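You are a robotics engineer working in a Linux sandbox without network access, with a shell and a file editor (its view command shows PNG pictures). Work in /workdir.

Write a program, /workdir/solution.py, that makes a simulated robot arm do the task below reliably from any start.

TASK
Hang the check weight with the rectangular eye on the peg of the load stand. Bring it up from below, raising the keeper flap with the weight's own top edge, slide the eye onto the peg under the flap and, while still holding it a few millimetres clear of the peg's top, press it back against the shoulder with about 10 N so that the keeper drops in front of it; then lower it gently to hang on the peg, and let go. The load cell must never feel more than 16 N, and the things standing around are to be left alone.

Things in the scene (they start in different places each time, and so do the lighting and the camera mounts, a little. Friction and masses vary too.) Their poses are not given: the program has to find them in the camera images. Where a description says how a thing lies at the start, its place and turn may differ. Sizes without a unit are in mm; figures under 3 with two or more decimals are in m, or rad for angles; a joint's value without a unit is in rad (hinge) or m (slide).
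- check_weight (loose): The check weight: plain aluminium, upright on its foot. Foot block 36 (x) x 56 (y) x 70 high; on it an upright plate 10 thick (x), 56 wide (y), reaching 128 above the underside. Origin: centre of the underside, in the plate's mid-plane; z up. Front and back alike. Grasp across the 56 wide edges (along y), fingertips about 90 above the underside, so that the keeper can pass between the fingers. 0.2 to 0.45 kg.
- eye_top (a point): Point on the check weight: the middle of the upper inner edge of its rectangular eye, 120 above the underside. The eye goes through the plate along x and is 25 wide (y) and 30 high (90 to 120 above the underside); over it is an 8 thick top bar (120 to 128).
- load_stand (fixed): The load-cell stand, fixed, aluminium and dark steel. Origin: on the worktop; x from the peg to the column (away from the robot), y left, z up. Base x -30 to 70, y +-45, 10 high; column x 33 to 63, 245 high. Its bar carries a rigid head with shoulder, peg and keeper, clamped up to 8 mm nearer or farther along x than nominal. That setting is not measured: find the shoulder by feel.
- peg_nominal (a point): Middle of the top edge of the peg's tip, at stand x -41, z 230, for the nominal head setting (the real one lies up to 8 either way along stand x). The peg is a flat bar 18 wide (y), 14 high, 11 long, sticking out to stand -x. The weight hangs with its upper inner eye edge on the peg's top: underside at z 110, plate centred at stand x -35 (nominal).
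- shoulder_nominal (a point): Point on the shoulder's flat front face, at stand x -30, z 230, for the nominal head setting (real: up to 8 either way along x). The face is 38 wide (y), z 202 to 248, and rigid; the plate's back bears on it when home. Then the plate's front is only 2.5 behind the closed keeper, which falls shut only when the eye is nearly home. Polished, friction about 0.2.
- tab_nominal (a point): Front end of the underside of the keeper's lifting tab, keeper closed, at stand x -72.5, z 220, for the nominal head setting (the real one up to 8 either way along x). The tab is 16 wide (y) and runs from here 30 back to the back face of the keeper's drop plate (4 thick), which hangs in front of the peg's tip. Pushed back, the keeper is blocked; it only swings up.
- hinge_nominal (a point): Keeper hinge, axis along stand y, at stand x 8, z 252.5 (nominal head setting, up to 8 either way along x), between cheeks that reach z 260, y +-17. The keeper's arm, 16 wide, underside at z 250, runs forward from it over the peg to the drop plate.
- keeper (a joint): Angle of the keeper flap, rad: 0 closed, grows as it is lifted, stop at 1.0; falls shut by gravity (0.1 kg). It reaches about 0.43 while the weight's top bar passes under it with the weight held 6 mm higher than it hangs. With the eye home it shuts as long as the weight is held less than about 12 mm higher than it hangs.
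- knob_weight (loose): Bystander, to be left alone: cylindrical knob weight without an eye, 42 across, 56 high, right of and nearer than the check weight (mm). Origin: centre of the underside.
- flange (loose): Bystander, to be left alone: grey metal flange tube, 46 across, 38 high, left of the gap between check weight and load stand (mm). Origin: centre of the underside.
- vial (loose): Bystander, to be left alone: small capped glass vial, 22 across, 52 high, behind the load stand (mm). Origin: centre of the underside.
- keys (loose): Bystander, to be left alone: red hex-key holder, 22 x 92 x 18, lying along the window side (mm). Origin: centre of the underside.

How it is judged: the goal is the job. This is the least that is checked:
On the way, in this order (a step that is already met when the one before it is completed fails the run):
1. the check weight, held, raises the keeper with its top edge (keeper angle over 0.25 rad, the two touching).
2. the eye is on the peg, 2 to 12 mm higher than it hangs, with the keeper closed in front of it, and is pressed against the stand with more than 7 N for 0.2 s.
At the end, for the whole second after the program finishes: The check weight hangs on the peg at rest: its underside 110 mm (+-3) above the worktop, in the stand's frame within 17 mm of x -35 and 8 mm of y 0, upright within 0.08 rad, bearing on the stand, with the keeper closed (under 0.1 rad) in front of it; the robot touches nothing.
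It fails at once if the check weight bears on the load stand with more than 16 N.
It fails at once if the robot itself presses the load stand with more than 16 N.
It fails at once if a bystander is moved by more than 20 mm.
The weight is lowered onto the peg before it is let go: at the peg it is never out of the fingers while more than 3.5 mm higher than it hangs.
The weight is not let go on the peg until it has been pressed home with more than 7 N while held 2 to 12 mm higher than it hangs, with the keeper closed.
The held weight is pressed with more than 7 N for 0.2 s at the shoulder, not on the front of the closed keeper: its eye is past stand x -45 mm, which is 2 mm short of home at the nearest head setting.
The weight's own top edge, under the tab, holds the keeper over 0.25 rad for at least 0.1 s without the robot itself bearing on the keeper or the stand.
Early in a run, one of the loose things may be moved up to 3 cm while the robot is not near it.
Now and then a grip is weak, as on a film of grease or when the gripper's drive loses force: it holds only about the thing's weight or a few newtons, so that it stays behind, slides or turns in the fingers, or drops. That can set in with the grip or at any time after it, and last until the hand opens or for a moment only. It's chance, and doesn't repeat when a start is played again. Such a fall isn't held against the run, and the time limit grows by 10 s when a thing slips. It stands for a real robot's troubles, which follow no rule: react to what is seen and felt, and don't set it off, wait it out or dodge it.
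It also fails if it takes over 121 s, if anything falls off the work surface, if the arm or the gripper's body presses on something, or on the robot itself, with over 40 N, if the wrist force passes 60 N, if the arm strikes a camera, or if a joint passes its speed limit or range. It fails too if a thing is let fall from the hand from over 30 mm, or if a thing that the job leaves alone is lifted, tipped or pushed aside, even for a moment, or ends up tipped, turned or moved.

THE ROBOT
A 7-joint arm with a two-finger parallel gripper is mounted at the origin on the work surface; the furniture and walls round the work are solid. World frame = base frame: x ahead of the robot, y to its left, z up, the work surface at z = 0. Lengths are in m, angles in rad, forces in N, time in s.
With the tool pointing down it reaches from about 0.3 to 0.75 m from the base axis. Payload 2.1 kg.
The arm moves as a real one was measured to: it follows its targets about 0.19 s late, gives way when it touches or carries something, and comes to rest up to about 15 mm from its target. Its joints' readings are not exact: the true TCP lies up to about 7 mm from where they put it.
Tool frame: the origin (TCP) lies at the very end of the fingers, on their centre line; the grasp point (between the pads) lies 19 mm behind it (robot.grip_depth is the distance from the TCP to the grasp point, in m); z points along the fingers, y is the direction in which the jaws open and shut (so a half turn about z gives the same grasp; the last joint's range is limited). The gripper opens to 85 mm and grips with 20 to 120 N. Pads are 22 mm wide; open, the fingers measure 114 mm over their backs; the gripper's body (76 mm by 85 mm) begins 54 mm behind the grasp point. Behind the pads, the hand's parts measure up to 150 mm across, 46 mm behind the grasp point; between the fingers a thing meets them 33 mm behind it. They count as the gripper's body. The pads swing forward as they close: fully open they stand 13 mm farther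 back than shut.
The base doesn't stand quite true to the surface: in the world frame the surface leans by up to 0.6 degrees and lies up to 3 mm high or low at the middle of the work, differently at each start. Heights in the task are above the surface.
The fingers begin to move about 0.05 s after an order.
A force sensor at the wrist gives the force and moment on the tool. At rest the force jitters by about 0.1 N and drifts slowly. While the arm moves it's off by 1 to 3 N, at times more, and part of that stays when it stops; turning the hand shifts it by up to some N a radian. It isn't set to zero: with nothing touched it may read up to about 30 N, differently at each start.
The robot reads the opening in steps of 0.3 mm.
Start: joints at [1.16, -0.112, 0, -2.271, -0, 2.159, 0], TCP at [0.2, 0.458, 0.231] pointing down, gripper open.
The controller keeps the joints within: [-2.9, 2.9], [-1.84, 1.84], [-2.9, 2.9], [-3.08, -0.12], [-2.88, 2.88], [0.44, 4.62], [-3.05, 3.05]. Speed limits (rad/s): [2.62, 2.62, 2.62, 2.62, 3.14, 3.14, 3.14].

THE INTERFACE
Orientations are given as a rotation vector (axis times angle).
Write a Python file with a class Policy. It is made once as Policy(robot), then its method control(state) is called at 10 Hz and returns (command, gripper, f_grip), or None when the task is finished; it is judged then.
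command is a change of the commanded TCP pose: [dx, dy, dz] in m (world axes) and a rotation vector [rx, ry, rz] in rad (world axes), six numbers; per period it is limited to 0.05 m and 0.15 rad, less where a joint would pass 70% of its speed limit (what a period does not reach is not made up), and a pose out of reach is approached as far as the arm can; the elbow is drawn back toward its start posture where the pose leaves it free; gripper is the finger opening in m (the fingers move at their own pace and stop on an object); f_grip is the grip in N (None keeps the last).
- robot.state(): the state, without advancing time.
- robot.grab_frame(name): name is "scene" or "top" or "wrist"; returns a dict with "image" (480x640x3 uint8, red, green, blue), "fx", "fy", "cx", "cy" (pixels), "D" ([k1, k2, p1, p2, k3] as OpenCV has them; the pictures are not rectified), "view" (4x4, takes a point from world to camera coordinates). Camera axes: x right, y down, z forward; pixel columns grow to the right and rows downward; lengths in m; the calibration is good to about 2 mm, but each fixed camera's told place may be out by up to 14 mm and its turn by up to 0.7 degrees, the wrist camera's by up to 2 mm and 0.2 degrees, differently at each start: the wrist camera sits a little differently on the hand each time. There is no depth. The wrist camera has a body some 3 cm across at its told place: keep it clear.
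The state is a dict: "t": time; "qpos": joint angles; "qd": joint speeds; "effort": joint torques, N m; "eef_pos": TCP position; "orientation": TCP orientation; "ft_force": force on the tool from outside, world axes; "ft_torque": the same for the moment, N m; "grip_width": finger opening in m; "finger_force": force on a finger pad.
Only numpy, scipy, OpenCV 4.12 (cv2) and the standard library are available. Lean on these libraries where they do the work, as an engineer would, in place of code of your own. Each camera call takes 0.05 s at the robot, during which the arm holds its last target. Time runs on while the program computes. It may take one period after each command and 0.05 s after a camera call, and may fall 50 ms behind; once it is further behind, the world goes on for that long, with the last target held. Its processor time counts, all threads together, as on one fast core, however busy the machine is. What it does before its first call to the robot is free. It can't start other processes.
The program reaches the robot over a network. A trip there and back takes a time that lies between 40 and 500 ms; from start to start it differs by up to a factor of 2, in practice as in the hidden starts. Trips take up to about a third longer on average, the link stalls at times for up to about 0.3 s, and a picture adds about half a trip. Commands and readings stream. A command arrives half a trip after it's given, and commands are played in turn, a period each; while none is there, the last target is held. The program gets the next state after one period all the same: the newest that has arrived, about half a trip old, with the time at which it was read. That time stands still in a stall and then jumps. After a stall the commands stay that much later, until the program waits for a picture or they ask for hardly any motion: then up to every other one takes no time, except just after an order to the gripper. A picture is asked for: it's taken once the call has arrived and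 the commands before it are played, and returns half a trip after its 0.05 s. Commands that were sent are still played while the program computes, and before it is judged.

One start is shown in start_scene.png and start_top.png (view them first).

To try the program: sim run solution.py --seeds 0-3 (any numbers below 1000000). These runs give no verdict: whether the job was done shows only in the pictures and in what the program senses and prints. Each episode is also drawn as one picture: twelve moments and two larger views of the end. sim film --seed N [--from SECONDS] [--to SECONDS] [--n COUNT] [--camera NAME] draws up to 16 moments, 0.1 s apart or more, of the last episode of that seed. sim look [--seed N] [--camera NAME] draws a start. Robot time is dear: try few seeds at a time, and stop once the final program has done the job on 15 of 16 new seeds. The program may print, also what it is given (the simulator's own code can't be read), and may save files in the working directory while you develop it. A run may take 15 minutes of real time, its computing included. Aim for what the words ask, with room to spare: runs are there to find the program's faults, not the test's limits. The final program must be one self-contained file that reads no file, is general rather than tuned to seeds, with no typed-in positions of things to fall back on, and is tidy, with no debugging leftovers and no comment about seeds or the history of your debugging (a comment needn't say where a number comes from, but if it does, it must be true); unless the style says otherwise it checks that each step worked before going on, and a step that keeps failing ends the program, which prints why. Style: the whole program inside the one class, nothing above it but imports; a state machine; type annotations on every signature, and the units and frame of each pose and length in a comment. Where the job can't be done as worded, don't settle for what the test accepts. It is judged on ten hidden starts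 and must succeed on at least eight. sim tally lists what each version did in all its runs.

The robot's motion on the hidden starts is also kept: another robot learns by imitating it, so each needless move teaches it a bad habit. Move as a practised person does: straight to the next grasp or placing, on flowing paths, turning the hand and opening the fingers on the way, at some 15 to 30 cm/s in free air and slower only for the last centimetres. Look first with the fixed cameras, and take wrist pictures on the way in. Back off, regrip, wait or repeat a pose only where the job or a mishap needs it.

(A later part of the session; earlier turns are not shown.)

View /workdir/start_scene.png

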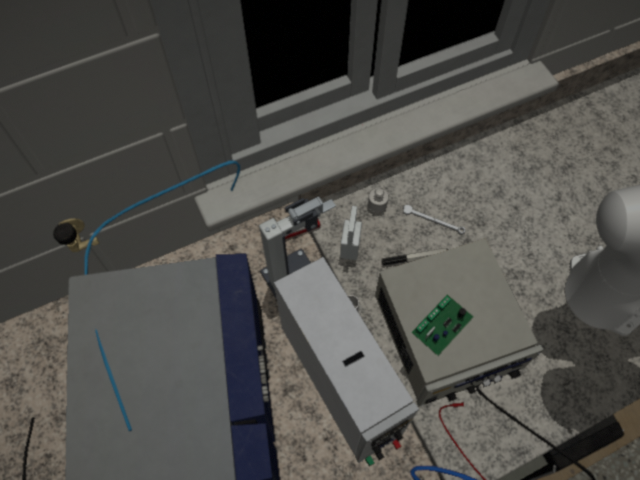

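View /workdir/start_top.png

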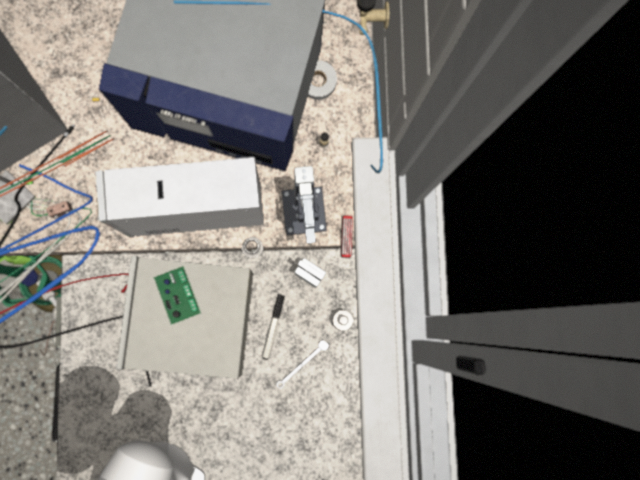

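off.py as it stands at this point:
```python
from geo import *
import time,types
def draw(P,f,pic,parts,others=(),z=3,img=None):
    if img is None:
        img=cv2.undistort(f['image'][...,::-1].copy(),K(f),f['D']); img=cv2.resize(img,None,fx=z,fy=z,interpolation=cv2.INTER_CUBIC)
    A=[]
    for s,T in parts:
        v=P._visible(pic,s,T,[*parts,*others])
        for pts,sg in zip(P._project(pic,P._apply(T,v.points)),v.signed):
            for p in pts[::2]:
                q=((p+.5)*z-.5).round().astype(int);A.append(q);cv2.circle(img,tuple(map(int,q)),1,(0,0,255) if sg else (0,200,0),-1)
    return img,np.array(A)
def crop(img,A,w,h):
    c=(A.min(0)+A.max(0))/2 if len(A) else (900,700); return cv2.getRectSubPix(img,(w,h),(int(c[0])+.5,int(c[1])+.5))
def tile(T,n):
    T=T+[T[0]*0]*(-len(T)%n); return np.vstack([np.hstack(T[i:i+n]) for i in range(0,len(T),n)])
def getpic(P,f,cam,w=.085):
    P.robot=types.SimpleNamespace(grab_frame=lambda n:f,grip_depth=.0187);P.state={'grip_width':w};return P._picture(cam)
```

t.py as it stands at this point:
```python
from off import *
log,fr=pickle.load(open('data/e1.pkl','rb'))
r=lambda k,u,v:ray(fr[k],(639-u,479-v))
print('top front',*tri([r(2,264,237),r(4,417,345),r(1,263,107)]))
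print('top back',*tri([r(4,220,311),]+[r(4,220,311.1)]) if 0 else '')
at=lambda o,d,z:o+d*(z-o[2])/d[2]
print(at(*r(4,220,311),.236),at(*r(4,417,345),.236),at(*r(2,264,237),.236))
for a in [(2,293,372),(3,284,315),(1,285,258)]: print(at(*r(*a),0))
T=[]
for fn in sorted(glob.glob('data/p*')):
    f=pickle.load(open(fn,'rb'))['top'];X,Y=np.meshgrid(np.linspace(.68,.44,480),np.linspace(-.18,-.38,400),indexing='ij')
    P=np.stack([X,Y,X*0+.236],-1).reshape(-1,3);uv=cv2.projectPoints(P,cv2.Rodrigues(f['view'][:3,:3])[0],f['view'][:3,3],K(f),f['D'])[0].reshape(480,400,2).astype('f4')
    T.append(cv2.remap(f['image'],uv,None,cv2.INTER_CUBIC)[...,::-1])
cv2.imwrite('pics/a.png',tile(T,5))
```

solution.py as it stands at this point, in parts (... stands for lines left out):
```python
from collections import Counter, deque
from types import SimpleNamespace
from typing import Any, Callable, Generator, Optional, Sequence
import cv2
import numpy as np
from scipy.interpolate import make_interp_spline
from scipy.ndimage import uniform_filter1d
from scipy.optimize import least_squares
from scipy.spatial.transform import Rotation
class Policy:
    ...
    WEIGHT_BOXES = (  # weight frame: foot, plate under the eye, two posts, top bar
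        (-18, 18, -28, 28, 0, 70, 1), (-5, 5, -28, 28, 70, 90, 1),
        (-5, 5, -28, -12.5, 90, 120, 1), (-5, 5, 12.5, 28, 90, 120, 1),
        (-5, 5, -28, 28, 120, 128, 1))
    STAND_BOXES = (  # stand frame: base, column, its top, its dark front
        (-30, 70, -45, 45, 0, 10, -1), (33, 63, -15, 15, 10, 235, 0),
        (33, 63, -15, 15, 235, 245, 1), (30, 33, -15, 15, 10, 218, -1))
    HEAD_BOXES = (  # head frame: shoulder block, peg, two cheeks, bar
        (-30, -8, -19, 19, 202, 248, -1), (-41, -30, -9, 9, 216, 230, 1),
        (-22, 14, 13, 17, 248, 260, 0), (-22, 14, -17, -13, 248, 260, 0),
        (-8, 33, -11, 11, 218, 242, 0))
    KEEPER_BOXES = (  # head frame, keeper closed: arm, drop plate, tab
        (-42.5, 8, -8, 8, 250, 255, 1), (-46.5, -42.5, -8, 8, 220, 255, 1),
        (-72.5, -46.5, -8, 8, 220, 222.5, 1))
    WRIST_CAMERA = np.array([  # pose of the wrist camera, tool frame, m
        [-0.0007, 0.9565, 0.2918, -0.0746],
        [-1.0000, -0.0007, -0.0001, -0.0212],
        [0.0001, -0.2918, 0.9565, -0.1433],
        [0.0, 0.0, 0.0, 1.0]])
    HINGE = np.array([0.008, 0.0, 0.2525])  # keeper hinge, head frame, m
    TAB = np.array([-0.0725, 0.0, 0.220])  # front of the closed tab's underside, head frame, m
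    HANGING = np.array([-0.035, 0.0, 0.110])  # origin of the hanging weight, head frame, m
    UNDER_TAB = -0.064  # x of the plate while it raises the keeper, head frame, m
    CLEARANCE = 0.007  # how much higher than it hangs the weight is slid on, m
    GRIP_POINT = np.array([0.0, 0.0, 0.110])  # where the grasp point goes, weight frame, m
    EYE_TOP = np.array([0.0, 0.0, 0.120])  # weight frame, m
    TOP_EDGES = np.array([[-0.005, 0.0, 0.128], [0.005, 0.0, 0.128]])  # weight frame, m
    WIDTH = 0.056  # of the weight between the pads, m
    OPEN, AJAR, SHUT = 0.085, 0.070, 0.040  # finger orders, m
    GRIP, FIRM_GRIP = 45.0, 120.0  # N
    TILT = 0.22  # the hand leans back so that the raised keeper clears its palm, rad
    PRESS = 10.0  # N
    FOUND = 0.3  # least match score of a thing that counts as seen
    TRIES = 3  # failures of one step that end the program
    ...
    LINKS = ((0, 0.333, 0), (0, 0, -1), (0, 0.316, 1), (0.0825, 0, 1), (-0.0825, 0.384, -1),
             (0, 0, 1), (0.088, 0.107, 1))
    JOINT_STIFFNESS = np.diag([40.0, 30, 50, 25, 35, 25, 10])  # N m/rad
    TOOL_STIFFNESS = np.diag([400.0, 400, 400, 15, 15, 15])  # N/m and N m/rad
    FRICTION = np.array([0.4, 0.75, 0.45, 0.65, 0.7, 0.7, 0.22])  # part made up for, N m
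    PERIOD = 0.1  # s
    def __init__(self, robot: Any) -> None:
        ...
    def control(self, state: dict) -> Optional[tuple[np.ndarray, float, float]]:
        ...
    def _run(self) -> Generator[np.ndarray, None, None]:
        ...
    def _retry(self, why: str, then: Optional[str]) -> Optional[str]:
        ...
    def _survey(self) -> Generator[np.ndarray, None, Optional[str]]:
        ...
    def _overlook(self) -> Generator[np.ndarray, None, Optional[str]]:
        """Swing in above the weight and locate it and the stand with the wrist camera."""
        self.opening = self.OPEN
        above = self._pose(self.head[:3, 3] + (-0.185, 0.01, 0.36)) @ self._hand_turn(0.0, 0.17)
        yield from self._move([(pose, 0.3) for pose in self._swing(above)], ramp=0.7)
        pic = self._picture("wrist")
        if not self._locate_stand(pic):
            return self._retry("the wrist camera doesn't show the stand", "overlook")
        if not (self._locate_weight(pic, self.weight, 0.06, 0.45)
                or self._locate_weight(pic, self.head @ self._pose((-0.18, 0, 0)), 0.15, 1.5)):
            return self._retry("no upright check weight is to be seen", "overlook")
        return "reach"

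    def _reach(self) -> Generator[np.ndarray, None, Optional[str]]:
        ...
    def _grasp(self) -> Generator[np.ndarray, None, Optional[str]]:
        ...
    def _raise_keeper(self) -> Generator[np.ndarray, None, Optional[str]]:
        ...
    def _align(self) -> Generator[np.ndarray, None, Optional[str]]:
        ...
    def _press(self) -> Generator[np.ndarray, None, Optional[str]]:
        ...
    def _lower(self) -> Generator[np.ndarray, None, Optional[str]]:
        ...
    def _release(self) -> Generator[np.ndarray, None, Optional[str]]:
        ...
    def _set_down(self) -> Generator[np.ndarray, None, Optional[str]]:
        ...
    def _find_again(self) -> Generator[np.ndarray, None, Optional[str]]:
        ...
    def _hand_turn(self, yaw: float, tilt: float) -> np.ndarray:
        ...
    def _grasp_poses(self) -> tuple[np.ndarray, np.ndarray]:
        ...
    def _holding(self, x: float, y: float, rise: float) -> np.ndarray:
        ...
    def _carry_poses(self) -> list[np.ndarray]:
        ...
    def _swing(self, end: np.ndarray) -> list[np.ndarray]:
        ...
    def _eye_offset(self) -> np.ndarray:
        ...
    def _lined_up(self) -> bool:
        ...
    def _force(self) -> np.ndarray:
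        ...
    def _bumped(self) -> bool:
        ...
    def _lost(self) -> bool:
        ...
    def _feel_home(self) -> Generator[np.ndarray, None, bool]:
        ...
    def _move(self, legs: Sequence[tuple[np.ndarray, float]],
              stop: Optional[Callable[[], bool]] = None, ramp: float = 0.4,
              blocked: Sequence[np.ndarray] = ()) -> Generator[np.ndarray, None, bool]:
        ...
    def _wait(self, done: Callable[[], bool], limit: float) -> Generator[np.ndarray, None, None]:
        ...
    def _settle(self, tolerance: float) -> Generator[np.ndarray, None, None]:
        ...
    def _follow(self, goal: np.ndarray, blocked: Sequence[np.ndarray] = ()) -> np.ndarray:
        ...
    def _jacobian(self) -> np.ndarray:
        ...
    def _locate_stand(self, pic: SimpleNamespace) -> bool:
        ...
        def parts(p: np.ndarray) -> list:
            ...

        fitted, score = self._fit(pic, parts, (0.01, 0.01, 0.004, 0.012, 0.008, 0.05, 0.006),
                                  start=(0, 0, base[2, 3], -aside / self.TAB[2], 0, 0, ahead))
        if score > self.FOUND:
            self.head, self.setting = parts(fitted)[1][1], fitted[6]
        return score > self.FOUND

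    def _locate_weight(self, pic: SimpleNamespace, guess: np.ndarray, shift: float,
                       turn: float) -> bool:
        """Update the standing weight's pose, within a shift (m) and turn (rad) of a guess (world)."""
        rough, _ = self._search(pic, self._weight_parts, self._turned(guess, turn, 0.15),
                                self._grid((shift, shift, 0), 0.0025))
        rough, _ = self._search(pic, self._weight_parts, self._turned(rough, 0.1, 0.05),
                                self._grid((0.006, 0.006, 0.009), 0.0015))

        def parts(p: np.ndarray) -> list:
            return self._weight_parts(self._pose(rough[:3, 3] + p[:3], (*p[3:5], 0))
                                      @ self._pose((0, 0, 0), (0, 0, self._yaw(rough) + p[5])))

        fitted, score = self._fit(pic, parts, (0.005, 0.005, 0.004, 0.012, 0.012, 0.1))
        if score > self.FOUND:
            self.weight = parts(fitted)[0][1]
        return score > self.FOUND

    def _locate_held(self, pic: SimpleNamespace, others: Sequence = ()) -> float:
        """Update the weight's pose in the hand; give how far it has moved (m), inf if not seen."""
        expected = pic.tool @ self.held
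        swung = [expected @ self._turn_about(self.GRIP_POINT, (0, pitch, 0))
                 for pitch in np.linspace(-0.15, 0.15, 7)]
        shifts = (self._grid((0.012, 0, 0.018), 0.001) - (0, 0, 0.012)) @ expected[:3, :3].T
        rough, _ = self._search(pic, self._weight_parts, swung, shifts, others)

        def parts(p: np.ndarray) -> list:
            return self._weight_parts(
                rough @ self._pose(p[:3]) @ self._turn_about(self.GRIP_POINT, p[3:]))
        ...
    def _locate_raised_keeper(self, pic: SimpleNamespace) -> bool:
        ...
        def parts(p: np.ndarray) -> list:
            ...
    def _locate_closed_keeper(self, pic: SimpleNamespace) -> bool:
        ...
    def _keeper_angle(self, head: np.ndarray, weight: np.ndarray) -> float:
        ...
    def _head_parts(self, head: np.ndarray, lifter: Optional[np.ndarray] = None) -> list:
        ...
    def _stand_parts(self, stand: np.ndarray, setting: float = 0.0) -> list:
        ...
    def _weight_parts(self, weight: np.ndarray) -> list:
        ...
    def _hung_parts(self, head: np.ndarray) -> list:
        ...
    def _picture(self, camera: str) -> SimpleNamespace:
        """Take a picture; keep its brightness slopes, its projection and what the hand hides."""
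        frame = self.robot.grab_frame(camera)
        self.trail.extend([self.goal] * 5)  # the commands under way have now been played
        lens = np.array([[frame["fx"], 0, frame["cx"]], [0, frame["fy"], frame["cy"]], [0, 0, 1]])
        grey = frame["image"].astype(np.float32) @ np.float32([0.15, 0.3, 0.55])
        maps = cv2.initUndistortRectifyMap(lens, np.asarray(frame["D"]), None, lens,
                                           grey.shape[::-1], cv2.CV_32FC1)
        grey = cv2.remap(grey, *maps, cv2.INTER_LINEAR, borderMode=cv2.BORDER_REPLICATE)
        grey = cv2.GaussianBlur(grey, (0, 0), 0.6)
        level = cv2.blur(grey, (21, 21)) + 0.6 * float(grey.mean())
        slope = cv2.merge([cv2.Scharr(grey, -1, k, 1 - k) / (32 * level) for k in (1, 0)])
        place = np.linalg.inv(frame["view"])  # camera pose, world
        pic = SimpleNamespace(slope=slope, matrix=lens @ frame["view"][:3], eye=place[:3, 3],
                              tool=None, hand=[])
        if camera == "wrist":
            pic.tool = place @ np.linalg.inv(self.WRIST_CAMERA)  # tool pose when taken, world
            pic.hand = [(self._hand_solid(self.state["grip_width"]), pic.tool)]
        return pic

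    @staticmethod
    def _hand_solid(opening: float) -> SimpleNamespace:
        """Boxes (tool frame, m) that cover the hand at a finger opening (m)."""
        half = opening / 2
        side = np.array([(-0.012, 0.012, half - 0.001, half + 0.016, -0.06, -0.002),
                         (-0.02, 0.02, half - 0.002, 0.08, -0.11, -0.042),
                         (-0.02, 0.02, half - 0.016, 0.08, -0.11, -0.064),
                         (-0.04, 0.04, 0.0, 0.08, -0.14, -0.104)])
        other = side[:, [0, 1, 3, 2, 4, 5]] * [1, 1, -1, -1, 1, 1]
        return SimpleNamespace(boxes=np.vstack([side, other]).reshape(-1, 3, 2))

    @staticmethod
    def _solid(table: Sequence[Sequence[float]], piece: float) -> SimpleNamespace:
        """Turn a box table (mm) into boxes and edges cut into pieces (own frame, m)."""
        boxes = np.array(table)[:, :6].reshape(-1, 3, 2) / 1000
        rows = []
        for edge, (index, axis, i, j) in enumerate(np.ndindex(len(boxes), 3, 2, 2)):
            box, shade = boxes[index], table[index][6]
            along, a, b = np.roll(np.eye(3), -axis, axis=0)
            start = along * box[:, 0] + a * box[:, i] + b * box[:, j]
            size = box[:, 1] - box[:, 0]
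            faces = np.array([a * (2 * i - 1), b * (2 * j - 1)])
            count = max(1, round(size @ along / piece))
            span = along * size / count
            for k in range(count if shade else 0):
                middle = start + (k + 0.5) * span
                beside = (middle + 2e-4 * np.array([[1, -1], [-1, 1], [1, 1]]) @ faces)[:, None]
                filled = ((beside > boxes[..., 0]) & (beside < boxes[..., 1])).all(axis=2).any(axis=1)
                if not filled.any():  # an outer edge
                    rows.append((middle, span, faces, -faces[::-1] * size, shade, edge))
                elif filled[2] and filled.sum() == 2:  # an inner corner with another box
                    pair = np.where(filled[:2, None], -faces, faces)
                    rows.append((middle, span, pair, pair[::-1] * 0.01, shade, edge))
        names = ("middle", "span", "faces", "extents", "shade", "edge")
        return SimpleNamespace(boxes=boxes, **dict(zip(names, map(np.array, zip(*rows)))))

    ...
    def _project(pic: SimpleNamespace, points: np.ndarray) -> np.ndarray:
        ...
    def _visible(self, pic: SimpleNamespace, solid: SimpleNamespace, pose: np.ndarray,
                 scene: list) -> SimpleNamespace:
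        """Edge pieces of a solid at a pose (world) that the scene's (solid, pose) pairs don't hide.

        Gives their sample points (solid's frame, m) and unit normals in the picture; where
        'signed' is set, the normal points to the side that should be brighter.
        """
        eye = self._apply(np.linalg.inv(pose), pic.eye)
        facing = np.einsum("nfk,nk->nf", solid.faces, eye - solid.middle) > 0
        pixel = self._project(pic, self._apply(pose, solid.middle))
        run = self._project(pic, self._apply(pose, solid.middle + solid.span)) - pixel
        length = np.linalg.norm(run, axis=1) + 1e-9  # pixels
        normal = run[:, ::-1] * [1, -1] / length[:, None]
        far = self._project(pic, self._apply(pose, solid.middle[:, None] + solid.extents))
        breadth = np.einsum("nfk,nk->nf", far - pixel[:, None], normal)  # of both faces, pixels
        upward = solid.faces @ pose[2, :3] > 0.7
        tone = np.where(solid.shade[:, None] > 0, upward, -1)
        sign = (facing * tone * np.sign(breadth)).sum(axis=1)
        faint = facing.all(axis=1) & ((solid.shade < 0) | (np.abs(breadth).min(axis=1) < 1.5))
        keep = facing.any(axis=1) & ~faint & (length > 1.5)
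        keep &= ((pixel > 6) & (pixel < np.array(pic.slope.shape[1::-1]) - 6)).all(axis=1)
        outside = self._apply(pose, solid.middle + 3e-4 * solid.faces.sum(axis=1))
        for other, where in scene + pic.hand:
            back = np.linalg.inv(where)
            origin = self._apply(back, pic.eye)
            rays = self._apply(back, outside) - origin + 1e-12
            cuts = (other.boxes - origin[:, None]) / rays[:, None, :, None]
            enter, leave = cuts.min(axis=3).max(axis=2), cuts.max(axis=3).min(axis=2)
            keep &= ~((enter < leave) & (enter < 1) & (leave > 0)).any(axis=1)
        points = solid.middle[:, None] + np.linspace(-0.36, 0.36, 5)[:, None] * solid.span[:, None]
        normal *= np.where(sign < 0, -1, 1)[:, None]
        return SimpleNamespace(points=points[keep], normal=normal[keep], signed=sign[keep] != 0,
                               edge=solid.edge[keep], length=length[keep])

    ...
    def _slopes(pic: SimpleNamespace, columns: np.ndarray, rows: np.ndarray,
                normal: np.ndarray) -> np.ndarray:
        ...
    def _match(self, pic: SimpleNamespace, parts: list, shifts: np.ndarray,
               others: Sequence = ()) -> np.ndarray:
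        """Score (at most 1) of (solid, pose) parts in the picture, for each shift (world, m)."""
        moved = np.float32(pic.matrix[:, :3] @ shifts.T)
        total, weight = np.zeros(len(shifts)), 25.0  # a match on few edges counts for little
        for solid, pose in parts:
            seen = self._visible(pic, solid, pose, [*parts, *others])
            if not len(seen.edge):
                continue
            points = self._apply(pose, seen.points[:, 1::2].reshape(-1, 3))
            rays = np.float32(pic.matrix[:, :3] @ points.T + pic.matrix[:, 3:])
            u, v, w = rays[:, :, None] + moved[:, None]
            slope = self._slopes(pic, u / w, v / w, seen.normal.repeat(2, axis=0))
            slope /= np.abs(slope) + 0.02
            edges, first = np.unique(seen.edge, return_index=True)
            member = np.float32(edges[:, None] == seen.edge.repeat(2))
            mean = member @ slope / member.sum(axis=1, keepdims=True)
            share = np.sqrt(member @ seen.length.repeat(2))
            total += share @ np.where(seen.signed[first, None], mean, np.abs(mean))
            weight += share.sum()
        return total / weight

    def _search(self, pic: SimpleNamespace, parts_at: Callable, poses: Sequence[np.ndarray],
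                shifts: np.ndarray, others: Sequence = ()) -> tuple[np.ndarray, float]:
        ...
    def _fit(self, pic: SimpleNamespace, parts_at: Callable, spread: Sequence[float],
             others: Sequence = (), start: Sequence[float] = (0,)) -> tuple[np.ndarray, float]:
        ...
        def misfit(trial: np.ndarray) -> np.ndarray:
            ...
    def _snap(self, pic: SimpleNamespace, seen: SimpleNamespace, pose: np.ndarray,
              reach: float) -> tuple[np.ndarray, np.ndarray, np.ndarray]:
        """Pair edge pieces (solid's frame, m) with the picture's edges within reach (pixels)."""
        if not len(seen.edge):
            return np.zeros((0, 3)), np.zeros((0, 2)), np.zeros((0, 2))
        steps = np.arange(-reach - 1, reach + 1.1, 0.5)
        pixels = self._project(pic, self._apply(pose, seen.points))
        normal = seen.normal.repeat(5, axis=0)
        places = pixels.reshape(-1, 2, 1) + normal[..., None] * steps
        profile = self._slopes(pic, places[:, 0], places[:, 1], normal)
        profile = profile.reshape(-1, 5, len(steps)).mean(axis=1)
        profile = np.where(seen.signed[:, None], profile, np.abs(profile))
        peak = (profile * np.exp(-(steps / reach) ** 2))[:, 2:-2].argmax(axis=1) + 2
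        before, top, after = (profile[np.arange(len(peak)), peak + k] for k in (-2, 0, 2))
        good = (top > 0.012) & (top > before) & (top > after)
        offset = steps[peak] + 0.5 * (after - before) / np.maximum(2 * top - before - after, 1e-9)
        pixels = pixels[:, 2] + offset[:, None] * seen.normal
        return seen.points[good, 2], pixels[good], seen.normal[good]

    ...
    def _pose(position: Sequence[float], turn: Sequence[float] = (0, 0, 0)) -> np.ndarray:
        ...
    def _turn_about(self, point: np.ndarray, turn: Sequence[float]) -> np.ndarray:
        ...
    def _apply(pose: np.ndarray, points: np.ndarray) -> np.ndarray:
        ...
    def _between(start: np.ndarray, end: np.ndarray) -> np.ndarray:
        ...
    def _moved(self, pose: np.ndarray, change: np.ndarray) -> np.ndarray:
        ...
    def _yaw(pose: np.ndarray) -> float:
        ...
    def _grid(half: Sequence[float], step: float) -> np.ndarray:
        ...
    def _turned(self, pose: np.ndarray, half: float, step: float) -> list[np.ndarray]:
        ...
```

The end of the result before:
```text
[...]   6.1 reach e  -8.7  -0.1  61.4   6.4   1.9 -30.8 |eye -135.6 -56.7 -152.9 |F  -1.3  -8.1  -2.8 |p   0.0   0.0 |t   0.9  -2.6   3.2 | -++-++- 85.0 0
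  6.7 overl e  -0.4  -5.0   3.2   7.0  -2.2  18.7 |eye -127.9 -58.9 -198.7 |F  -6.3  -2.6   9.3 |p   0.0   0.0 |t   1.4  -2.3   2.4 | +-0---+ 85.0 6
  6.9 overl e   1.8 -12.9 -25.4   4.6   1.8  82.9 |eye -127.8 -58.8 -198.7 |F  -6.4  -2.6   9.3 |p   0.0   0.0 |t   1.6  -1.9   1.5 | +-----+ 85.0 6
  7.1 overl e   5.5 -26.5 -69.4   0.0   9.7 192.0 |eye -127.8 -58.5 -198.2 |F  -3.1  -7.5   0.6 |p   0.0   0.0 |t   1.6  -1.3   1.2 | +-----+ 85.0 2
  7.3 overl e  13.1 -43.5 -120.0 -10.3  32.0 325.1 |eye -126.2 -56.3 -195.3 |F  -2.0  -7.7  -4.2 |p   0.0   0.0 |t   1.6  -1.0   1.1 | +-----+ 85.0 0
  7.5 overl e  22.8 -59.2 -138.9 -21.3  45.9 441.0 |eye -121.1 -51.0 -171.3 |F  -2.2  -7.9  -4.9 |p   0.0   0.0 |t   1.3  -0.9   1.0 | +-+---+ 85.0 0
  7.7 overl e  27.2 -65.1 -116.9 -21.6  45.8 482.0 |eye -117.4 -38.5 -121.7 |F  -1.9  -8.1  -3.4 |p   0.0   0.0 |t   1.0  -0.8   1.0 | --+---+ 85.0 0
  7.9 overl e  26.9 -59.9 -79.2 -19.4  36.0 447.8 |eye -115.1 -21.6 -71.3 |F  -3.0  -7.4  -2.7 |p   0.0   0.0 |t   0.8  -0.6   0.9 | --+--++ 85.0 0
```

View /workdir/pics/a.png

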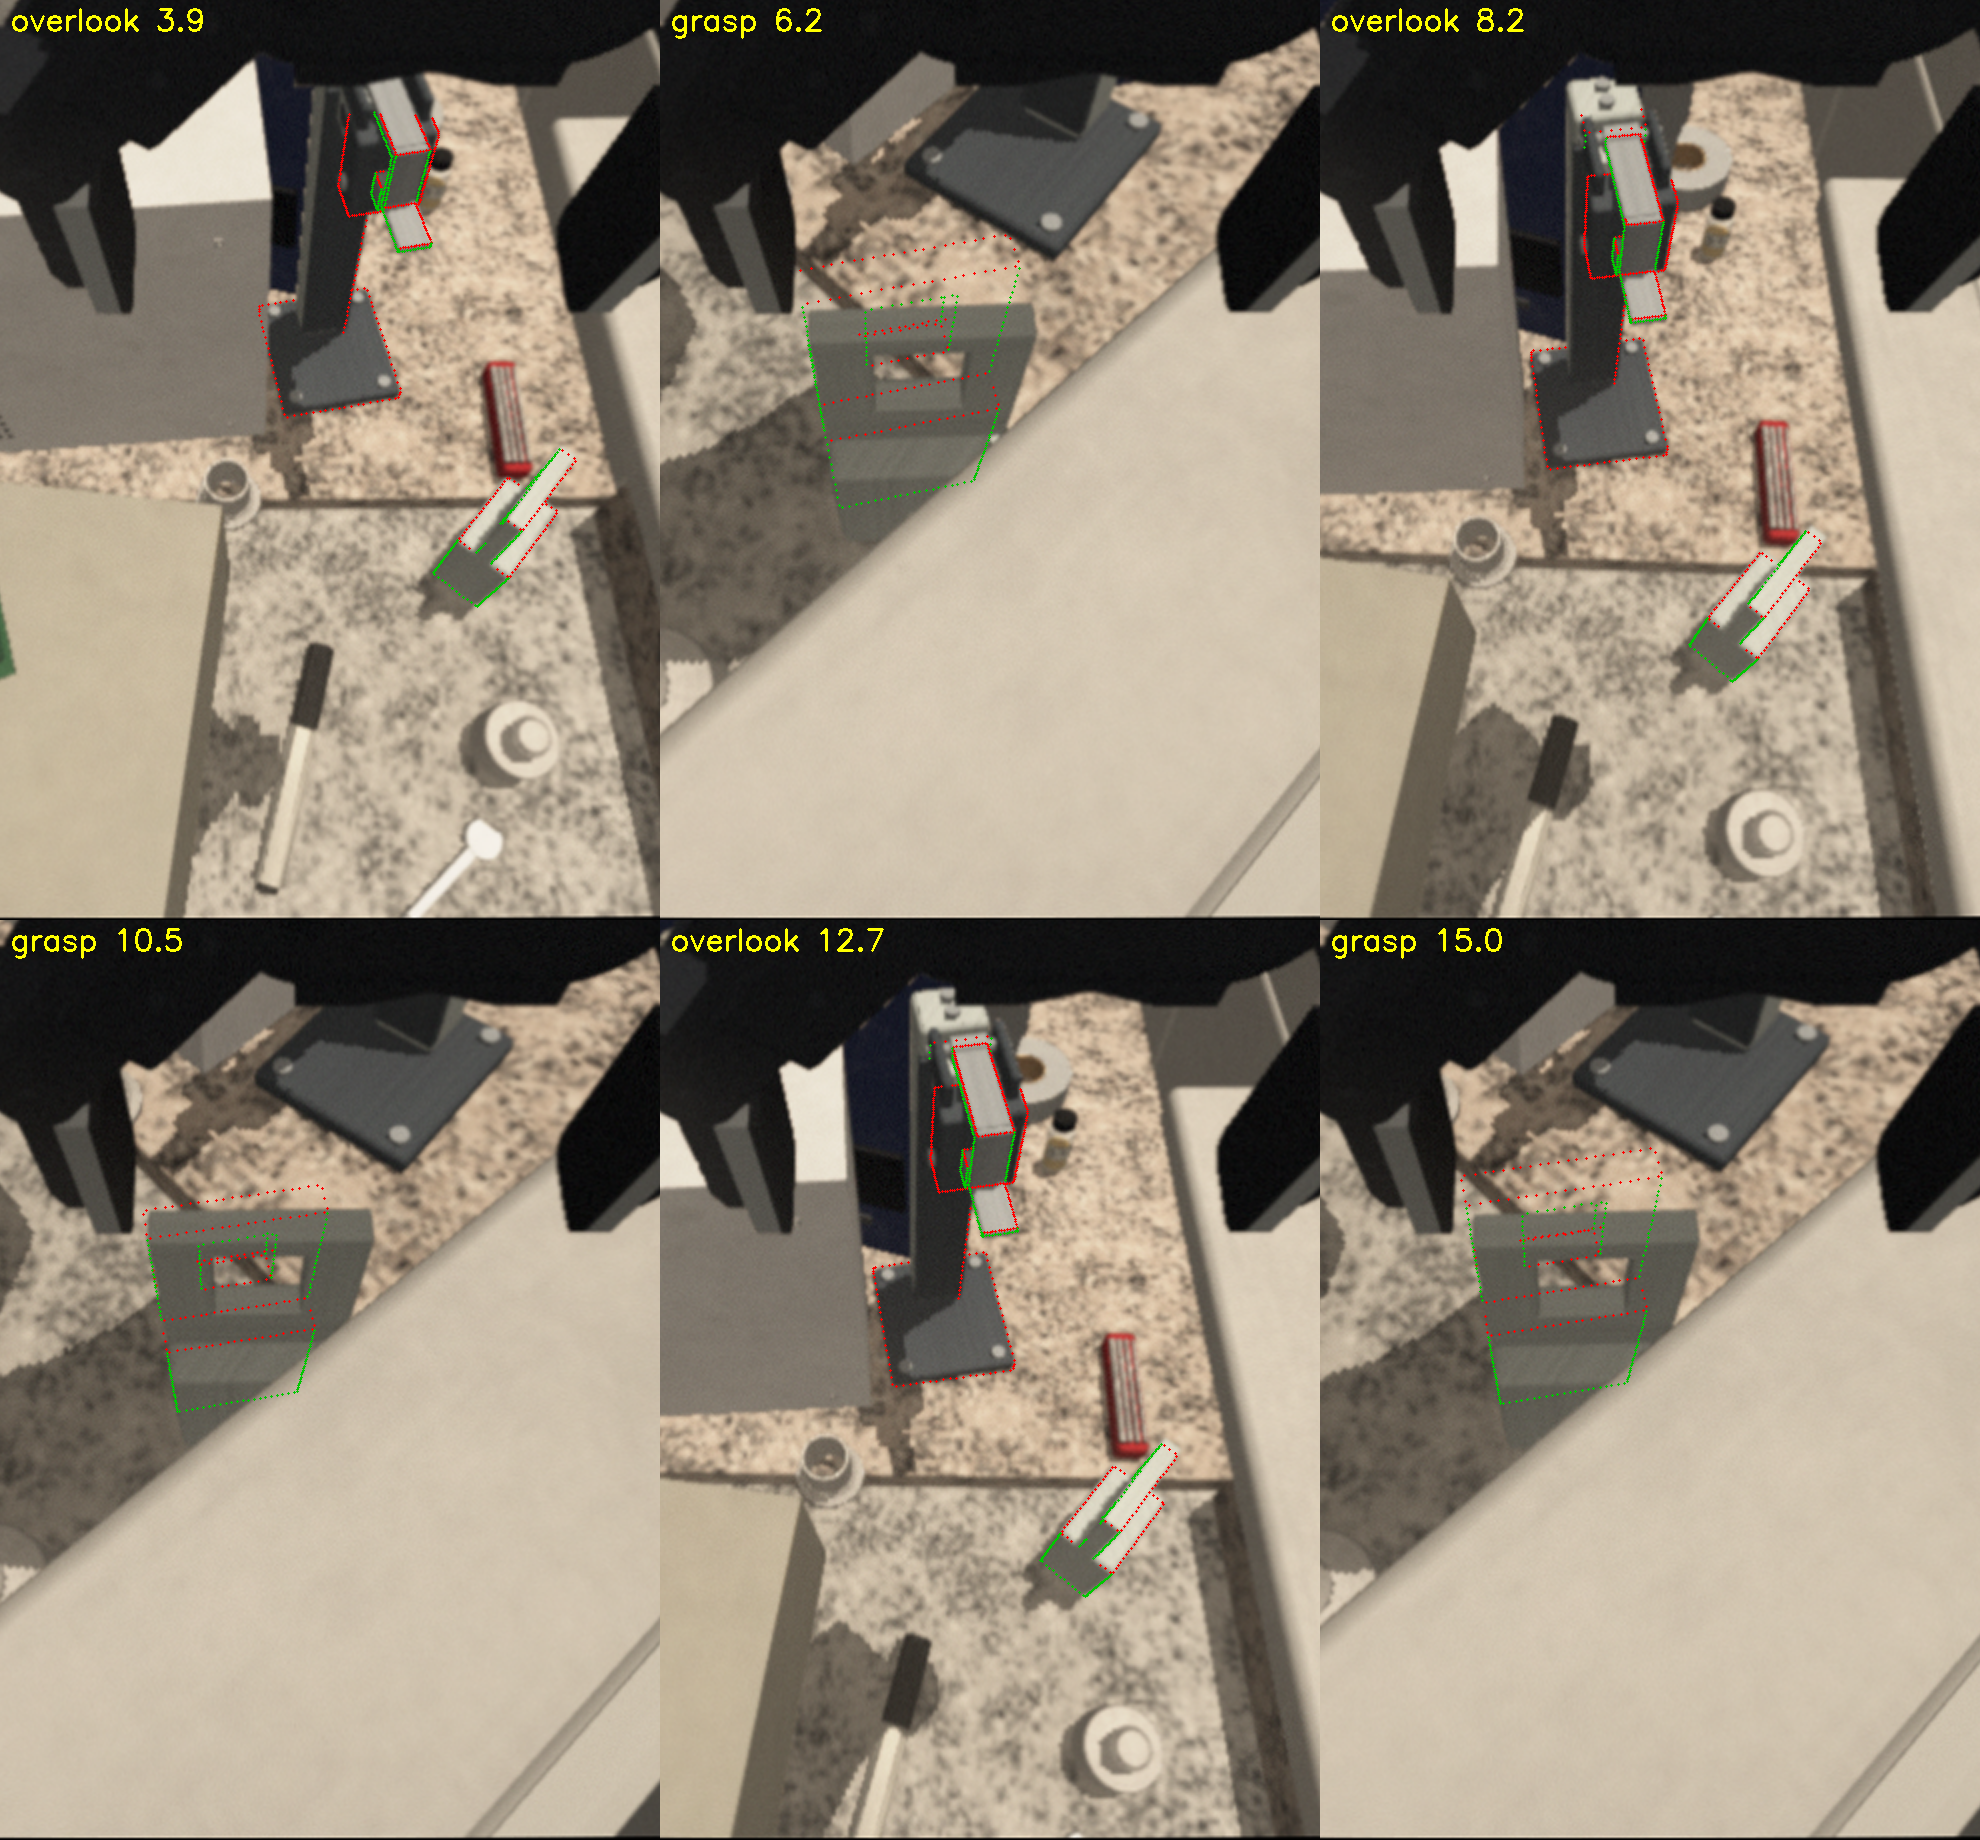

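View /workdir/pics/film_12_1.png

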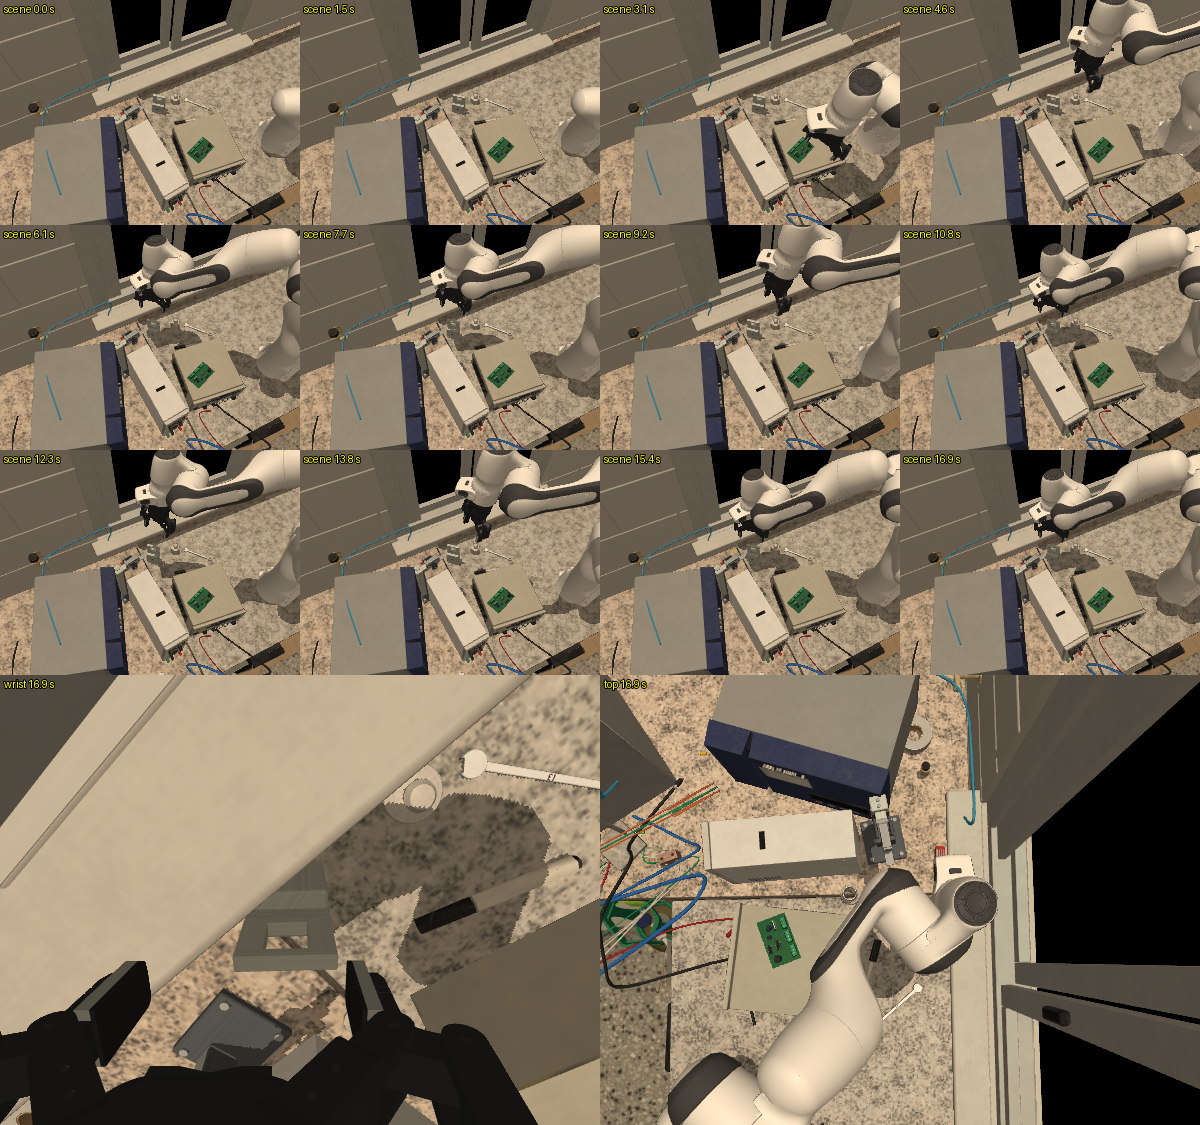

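```bash
cd /workdir; cat > t.py <<'E'
from off import *
L,F=pickle.load(open('data/r5993.pkl','rb'));log,fr=pickle.load(open('data/e1.pkl','rb'))
for f in F[1:]: print(f['phase'],f['fits'][-1][0][0][1][:3,3],f['fits'][0][0][-1][1][:3,3])
for l in L:
    if l['st']['finger_force']>3: print(l['tool'][:3,3],l['tool'][:3,:3]@[-.011,.051,-.013]+l['tool'][:3,3])
T=[]
for f in F[:4]+[fr[1],fr[3],fr[4]]:
    X,Y=np.meshgrid(np.linspace(.6,.25,700),np.linspace(-.38,-.51,260),indexing='ij')
    P=np.stack([X,Y,X*0+.14],-1).reshape(-1,3);uv=cv2.projectPoints(P,cv2.Rodrigues(f['view'][:3,:3])[0],f['view'][:3,3],K(f),f['D'])[0].reshape(700,260,2).astype('f4')
    im=cv2.remap(f['image'],uv,None,cv2.INTER_CUBIC)[...,::-1].copy();im[::10,::20]=(0,0,255);im[:,0]=0;T.append(im)
cv2.imwrite('pics/a.png',tile(T,7))
E
python3 t.py
```

View /workdir/pics/a.png

```text
overlook [ 0.4362 -0.3873 -0.0095] [ 0.5901 -0.2894 -0.0047]
grasp [ 0.435  -0.3579  0.0018] [ 0.435  -0.3579  0.0018]
overlook [ 0.4349 -0.3882 -0.0234] [ 0.591  -0.2883 -0.008 ]
grasp [ 0.4399 -0.3455 -0.0336] [ 0.4399 -0.3455 -0.0336]
overlook [ 0.434  -0.3878 -0.0198] [ 0.5895 -0.2879 -0.0056]
grasp [ 0.4401 -0.3483 -0.0149] [ 0.4401 -0.3483 -0.0149]
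[ 0.4339 -0.3894  0.1472] [ 0.4644 -0.4321  0.159 ]
[ 0.4339 -0.3894  0.1472] [ 0.4644 -0.4321  0.159 ]
[ 0.4339 -0.3894  0.1472] [ 0.4644 -0.4321  0.159 ]
[ 0.4339 -0.3893  0.1473] [ 0.4644 -0.432   0.1591]
[ 0.4316 -0.3929  0.1466] [ 0.4634 -0.4346  0.1586]
[ 0.4316 -0.3929  0.1466] [ 0.4634 -0.4346  0.1586]
[ 0.4317 -0.3929  0.1466] [ 0.4634 -0.4346  0.1586]
[ 0.4316 -0.3929  0.1467] [ 0.4634 -0.4345  0.1587]
[ 0.4318 -0.3926  0.147 ] [ 0.4634 -0.4344  0.159 ]
[ 0.4322 -0.3922  0.1473] [ 0.4633 -0.4344  0.1592]
```

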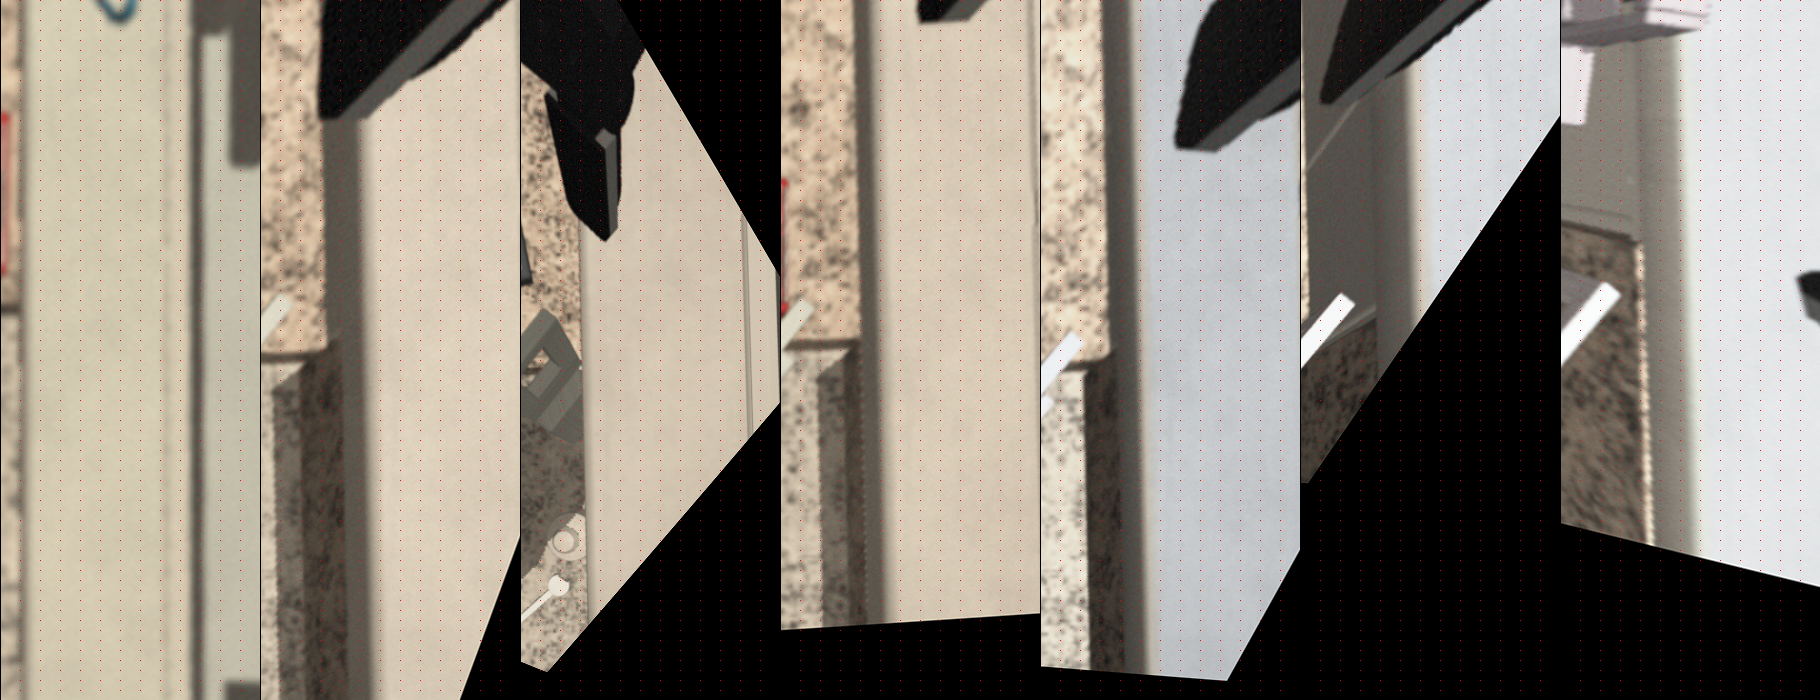

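```bash
cd /workdir; cat > ed.py <<'E'
import re
class Ed:
    def __init__(s): s.t=open('solution.py').read()
    def rep(s,a,b):
        assert s.t.count(a)==1,(s.t.count(a),a); s.t=s.t.replace(a,b)
    def fn(s,name,new):
        m=re.search(r'(    @staticmethod\n)?    def '+name+r'\(.*?(?=\n    def |\n    @static|\n    # -----|\Z)',s.t,re.S); assert m,name
        s.t=s.t[:m.start()]+(new.strip('\n')+'\n' if new else '')+s.t[m.end()+(0 if new else 1):]
    def save(s): open('solution.py','w').write(s.t)
E
python3 - <<'E'
from ed import *
e=Ed()
e.rep('''        pic = SimpleNamespace(slope=slope, matrix=lens @ frame["view"][:3], eye=place[:3, 3],
                              tool=None, hand=[])''','''        pic = SimpleNamespace(slope=slope, matrix=lens @ frame["view"][:3], eye=place[:3, 3],
                              focal=frame["fx"], fields={}, tool=None, hand=[])''')
e.fn('_slopes','''
    @staticmethod
    def _sample(field: np.ndarray, columns: np.ndarray, rows: np.ndarray,
                normal: np.ndarray) -> np.ndarray:
        """A vector field's parts along n normals, each at m places (pixels, n x m)."""
        vectors = cv2.remap(field, np.float32(columns), np.float32(rows), cv2.INTER_LINEAR)
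        normal = np.float32(normal)
        return vectors[..., 0] * normal[:, :1] + vectors[..., 1] * normal[:, 1:]

    @staticmethod
    def _edge_field(pic: SimpleNamespace, blur: int) -> np.ndarray:
        """Slope directions, faint edges counting nearly like strong ones, widened by blur pixels."""
        if blur not in pic.fields:
            field = pic.slope / (cv2.magnitude(*cv2.split(pic.slope))[..., None] + 0.015)
            pic.fields[blur] = cv2.GaussianBlur(field, (0, 0), blur) if blur else field
        return pic.fields[blur]
''')
e.rep("self._slopes(pic, places","self._sample(pic.slope, places")
e.rep('''self._slopes(pic, u / w, v / w, seen.normal.repeat(2, axis=0))
            slope /= np.abs(slope) + 0.02''','''self._sample(field, u / w, v / w, seen.normal.repeat(2, axis=0))''')
e.rep('''            u, v, w = rays''','''            field = self._edge_field(pic, int(0.4 * step * pic.focal / rays[2].mean() + 0.25))
            u, v, w = rays''')
e.rep('''        total, weight = np.zeros''','''        step = np.linalg.norm(np.ptp(shifts[:2], axis=0))  # between neighbouring shifts, m
        total, weight = np.zeros''')
e.fn('_locate_weight','''
    def _locate_weight(self, pic: SimpleNamespace, guess: np.ndarray, shift: float,
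                       turn: float) -> bool:
        """Update the standing weight's pose, within a shift (m) and turn (rad) of a guess (world)."""
        guess = self._pose((*guess[:2, 3], 0), (0, 0, self._yaw(guess)))
        height = 0.004 if pic.eye[2] < 0.36 else 0.0003  # only a close picture tells the height, m
        rough = [self._search(pic, self._weight_parts, [pose], self._grid((shift, shift, 0), 0.003))
                 for pose in self._turned(guess, turn, 0.14)]
        fine = [self._search(pic, self._weight_parts, self._turned(pose, 0.05, 0.05),
                             self._grid((0.0075, 0.0075, 2.5 * height), 0.0015))
                for pose, _ in sorted(rough, key=lambda found: found[1])[-2:]]
        best, _ = max(fine, key=lambda found: found[1])

        def parts(p: np.ndarray) -> list:
            return self._weight_parts(self._pose(p[:3] + (*best[:2, 3], 0), (*p[3:5], 0))
                                      @ self._pose((0, 0, 0), (0, 0, self._yaw(best) + p[5])))

        fitted, score = self._fit(pic, parts, (0.005, 0.005, height, 0.008, 0.008, 0.1),
                                  start=(0, 0, best[2, 3], 0, 0, 0))
        if score > self.FOUND:
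            self.weight = parts(fitted)[0][1]
        return score > self.FOUND
''')
e.rep("piece: float) -> SimpleNamespace:","piece: float, bevel: float) -> SimpleNamespace:")
e.rep('''cut into pieces (own frame, m)."""''','''cut into pieces (own frame, m).

        Outer edges are drawn in by the bevel (m), as the real ones are not sharp.
        """''')
e.rep("rows.append((middle, span, faces, -faces","rows.append((middle - bevel * faces.sum(axis=0), span, faces,\n                                 -faces")
e.rep("solid.middle + 3e-4 *","solid.middle + 8e-4 *")
for n,p in(('WEIGHT','0.008'),('STAND','0.016'),('HEAD','0.004'),('KEEPER','0.004')): e.rep(f"{n}_BOXES, {p})",f"{n}_BOXES, {p}, 0.0003)")
e.save()
E
cat > t.py <<'E'
from off import *
from solution import Policy
from scipy.optimize import least_squares
P=Policy(None)
L,F=pickle.load(open('data/r5993.pkl','rb'));log,fr=pickle.load(open('data/e1.pkl','rb'))
def rms(pic,parts):
    g=[]
    for s,T in parts:
        p,x,n=P._snap(pic,P._visible(pic,s,T,parts),T,2.5);g+=[np.abs(((P._project(pic,P._apply(T,p))-x)*n).sum(1)).clip(0,1).mean()]
    return np.round(g,2)
for b in (0,.0002,.0004,.0006):
    P.weight_solid=P._solid(P.WEIGHT_BOXES,.008,b);print(b)
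    P.stand_solid=P._solid(P.STAND_BOXES,.016,b);P.head_solid=P._solid(P.HEAD_BOXES,.004,b);P.keeper_solid=P._solid(P.KEEPER_BOXES,.004,b)
    for i,f in enumerate(F[1:5]+fr[1:]):
        pic=getpic(P,f,'wrist');t=time.time();ok=P._locate_weight(pic,P._pose((.425,-.38,0),(0,0,.8)),.04,.3);t=time.time()-t
        print(ok,P.weight[:3,3],P.weight[:2,2],rms(pic,P._weight_parts(P.weight)),P._match(pic,P._weight_parts(P.weight),np.zeros((1,3))).round(2),round(t,2),end=' ')
        if i in(0,2,4,5):
            P.head=P._pose((.59,-.3,0),(0,0,.18 if i<4 else -.15));P._locate_stand(pic);print(P.head[:3,3],P.head[:2,2],round(P.setting,4),rms(pic,P._stand_parts(P.head@P._pose((-P.setting,0,0)),P.setting)),end='')
        print()
E
OMP_NUM_THREADS=1 python3 t.py
```

```text
0
True [ 0.4335 -0.3837 -0.    ] [0.0043 0.0162] [0.43] [0.55] 0.05 [ 0.59   -0.2894 -0.0046] [-0.      0.0145] 0.0061 [0.39 0.4  0.48]
False [ 0.4335 -0.3837 -0.    ] [0.0043 0.0162] [0.36] [0.07] 0.06 
True [ 0.431  -0.3818 -0.    ] [0.002  0.0069] [0.51] [0.53] 0.04 [ 0.5894 -0.2884 -0.0071] [-0.0036  0.0119] 0.008 [0.44 0.46 0.38]
False [ 0.431  -0.3818 -0.    ] [0.002  0.0069] [0.58] [0.03] 0.06 
True [ 0.4137 -0.3876 -0.0001] [0.0083 0.0123] [0.5] [0.6] 0.04 [ 0.6106 -0.3137  0.003 ] [0.0056 0.0254] 0.0069 [0.46 0.33 0.31]
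True [ 0.4313 -0.399   0.    ] [0.0147 0.0154] [0.35] [0.61] 0.04 [ 0.614  -0.3167 -0.0004] [0.0081 0.0256] 0.0074 [0.36 0.36 0.32]
True [ 0.4352 -0.3981 -0.0036] [0.0069 0.0117] [0.41] [0.62] 0.08 
True [ 0.4288 -0.4007  0.    ] [0.0081 0.0092] [0.41] [0.6] 0.05 
True [ 0.4332 -0.3868  0.0005] [0.0059 0.0124] [0.35] [0.51] 0.05 
0.0002
True [ 0.4335 -0.3835 -0.    ] [0.0042 0.0156] [0.43] [0.53] 0.04 [ 0.5885 -0.2892 -0.0031] [0.0005 0.0142] 0.0056 [0.39 0.48 0.51]
False [ 0.4335 -0.3835 -0.    ] [0.0042 0.0156] [0.48] [0.07] 0.06 
True [ 0.4307 -0.3817 -0.    ] [0.0049 0.007 ] [0.45] [0.54] 0.04 [ 0.5879 -0.2882 -0.0051] [-0.0043  0.0111] 0.0077 [0.42 0.47 0.36]
False [ 0.4307 -0.3817 -0.    ] [0.0049 0.007 ] [0.79] [0.04] 0.06 
True [ 0.4139 -0.3873 -0.0001] [0.0058 0.0106] [0.44] [0.6] 0.04 [ 0.6079 -0.3131  0.0053] [0.0056 0.0248] 0.0059 [0.44 0.34 0.28]
True [ 0.4313 -0.3989  0.    ] [0.0159 0.0148] [0.37] [0.61] 0.04 [ 0.6139 -0.3166  0.0012] [0.002  0.0265] 0.0085 [0.33 0.36 0.31]
True [ 0.4344 -0.3971 -0.0015] [0.0064 0.0161] [0.38] [0.63] 0.07 
True [ 0.4289 -0.4003  0.0002] [0.0072 0.0055] [0.4] [0.6] 0.05 
True [ 0.4315 -0.3851  0.0029] [0.0044 0.0133] [0.4] [0.51] 0.05 
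0.0004
True [ 0.4332 -0.3838 -0.    ] [0.0068 0.0192] [0.35] [0.58] 0.04 [ 0.5855 -0.2891 -0.001 ] [0.0029 0.0146] 0.0041 [0.39 0.43 0.6 ]
False [ 0.4332 -0.3838 -0.    ] [0.0068 0.0192] [0.22] [0.07] 0.06 
True [ 0.4304 -0.3819  0.    ] [0.007  0.0087] [0.41] [0.55] 0.04 [ 0.5805 -0.2888 -0.0002] [0.0087 0.0159] 0.0028 [0.41 0.54 0.36]
False [ 0.4304 -0.3819  0.    ] [0.007  0.0087] [0.61] [0.05] 0.06 
True [ 0.4143 -0.3876 -0.    ] [0.0022 0.0131] [0.38] [0.61] 0.04 [ 0.6046 -0.3127  0.0072] [0.0084 0.0244] 0.0043 [0.44 0.34 0.38]
True [ 0.431  -0.3986  0.    ] [0.0201 0.0128] [0.37] [0.61] 0.04 [ 0.6126 -0.3162  0.003 ] [-0.0003  0.0271] 0.0085 [0.4  0.38 0.4 ]
True [ 0.4334 -0.3949  0.003 ] [0.005  0.0127] [0.37] [0.63] 0.08 
True [ 0.429  -0.4001  0.0002] [0.0087 0.0081] [0.46] [0.6] 0.04 
True [ 0.4306 -0.3843  0.0041] [0.0049 0.0102] [0.42] [0.49] 0.05 
0.0006
True [ 0.433  -0.3836 -0.    ] [0.0081 0.0184] [0.39] [0.56] 0.04 [ 0.5845 -0.289   0.0003] [0.0022 0.0137] 0.004 [0.4  0.5  0.67]
False [ 0.433  -0.3836 -0.    ] [0.0081 0.0184] [0.43] [0.08] 0.06 
True [ 0.43   -0.3821  0.    ] [0.0093 0.0109] [0.42] [0.56] 0.04 [ 0.58   -0.2886  0.0015] [0.0047 0.0157] 0.0035 [0.39 0.52 0.41]
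False [ 0.43   -0.3821  0.    ] [0.0093 0.0109] [0.36] [0.05] 0.06 
True [ 0.4146 -0.3878  0.    ] [-0.0002  0.0139] [0.41] [0.61] 0.04 [ 0.6021 -0.3123  0.0091] [0.0097 0.0248] 0.0033 [0.41 0.33 0.47]
True [ 0.4312 -0.3985  0.    ] [0.0163 0.0165] [0.4] [0.59] 0.04 [ 0.6066 -0.3151  0.0062] [0.0102 0.0267] 0.0044 [0.33 0.34 0.43]
True [ 0.4325 -0.3935  0.0061] [0.0065 0.0112] [0.41] [0.6] 0.07 
True [ 0.4292 -0.3997  0.0001] [0.0082 0.0061] [0.5] [0.59] 0.04 
True [ 0.4298 -0.3839  0.0049] [0.007  0.0127] [0.53] [0.45] 0.05
```

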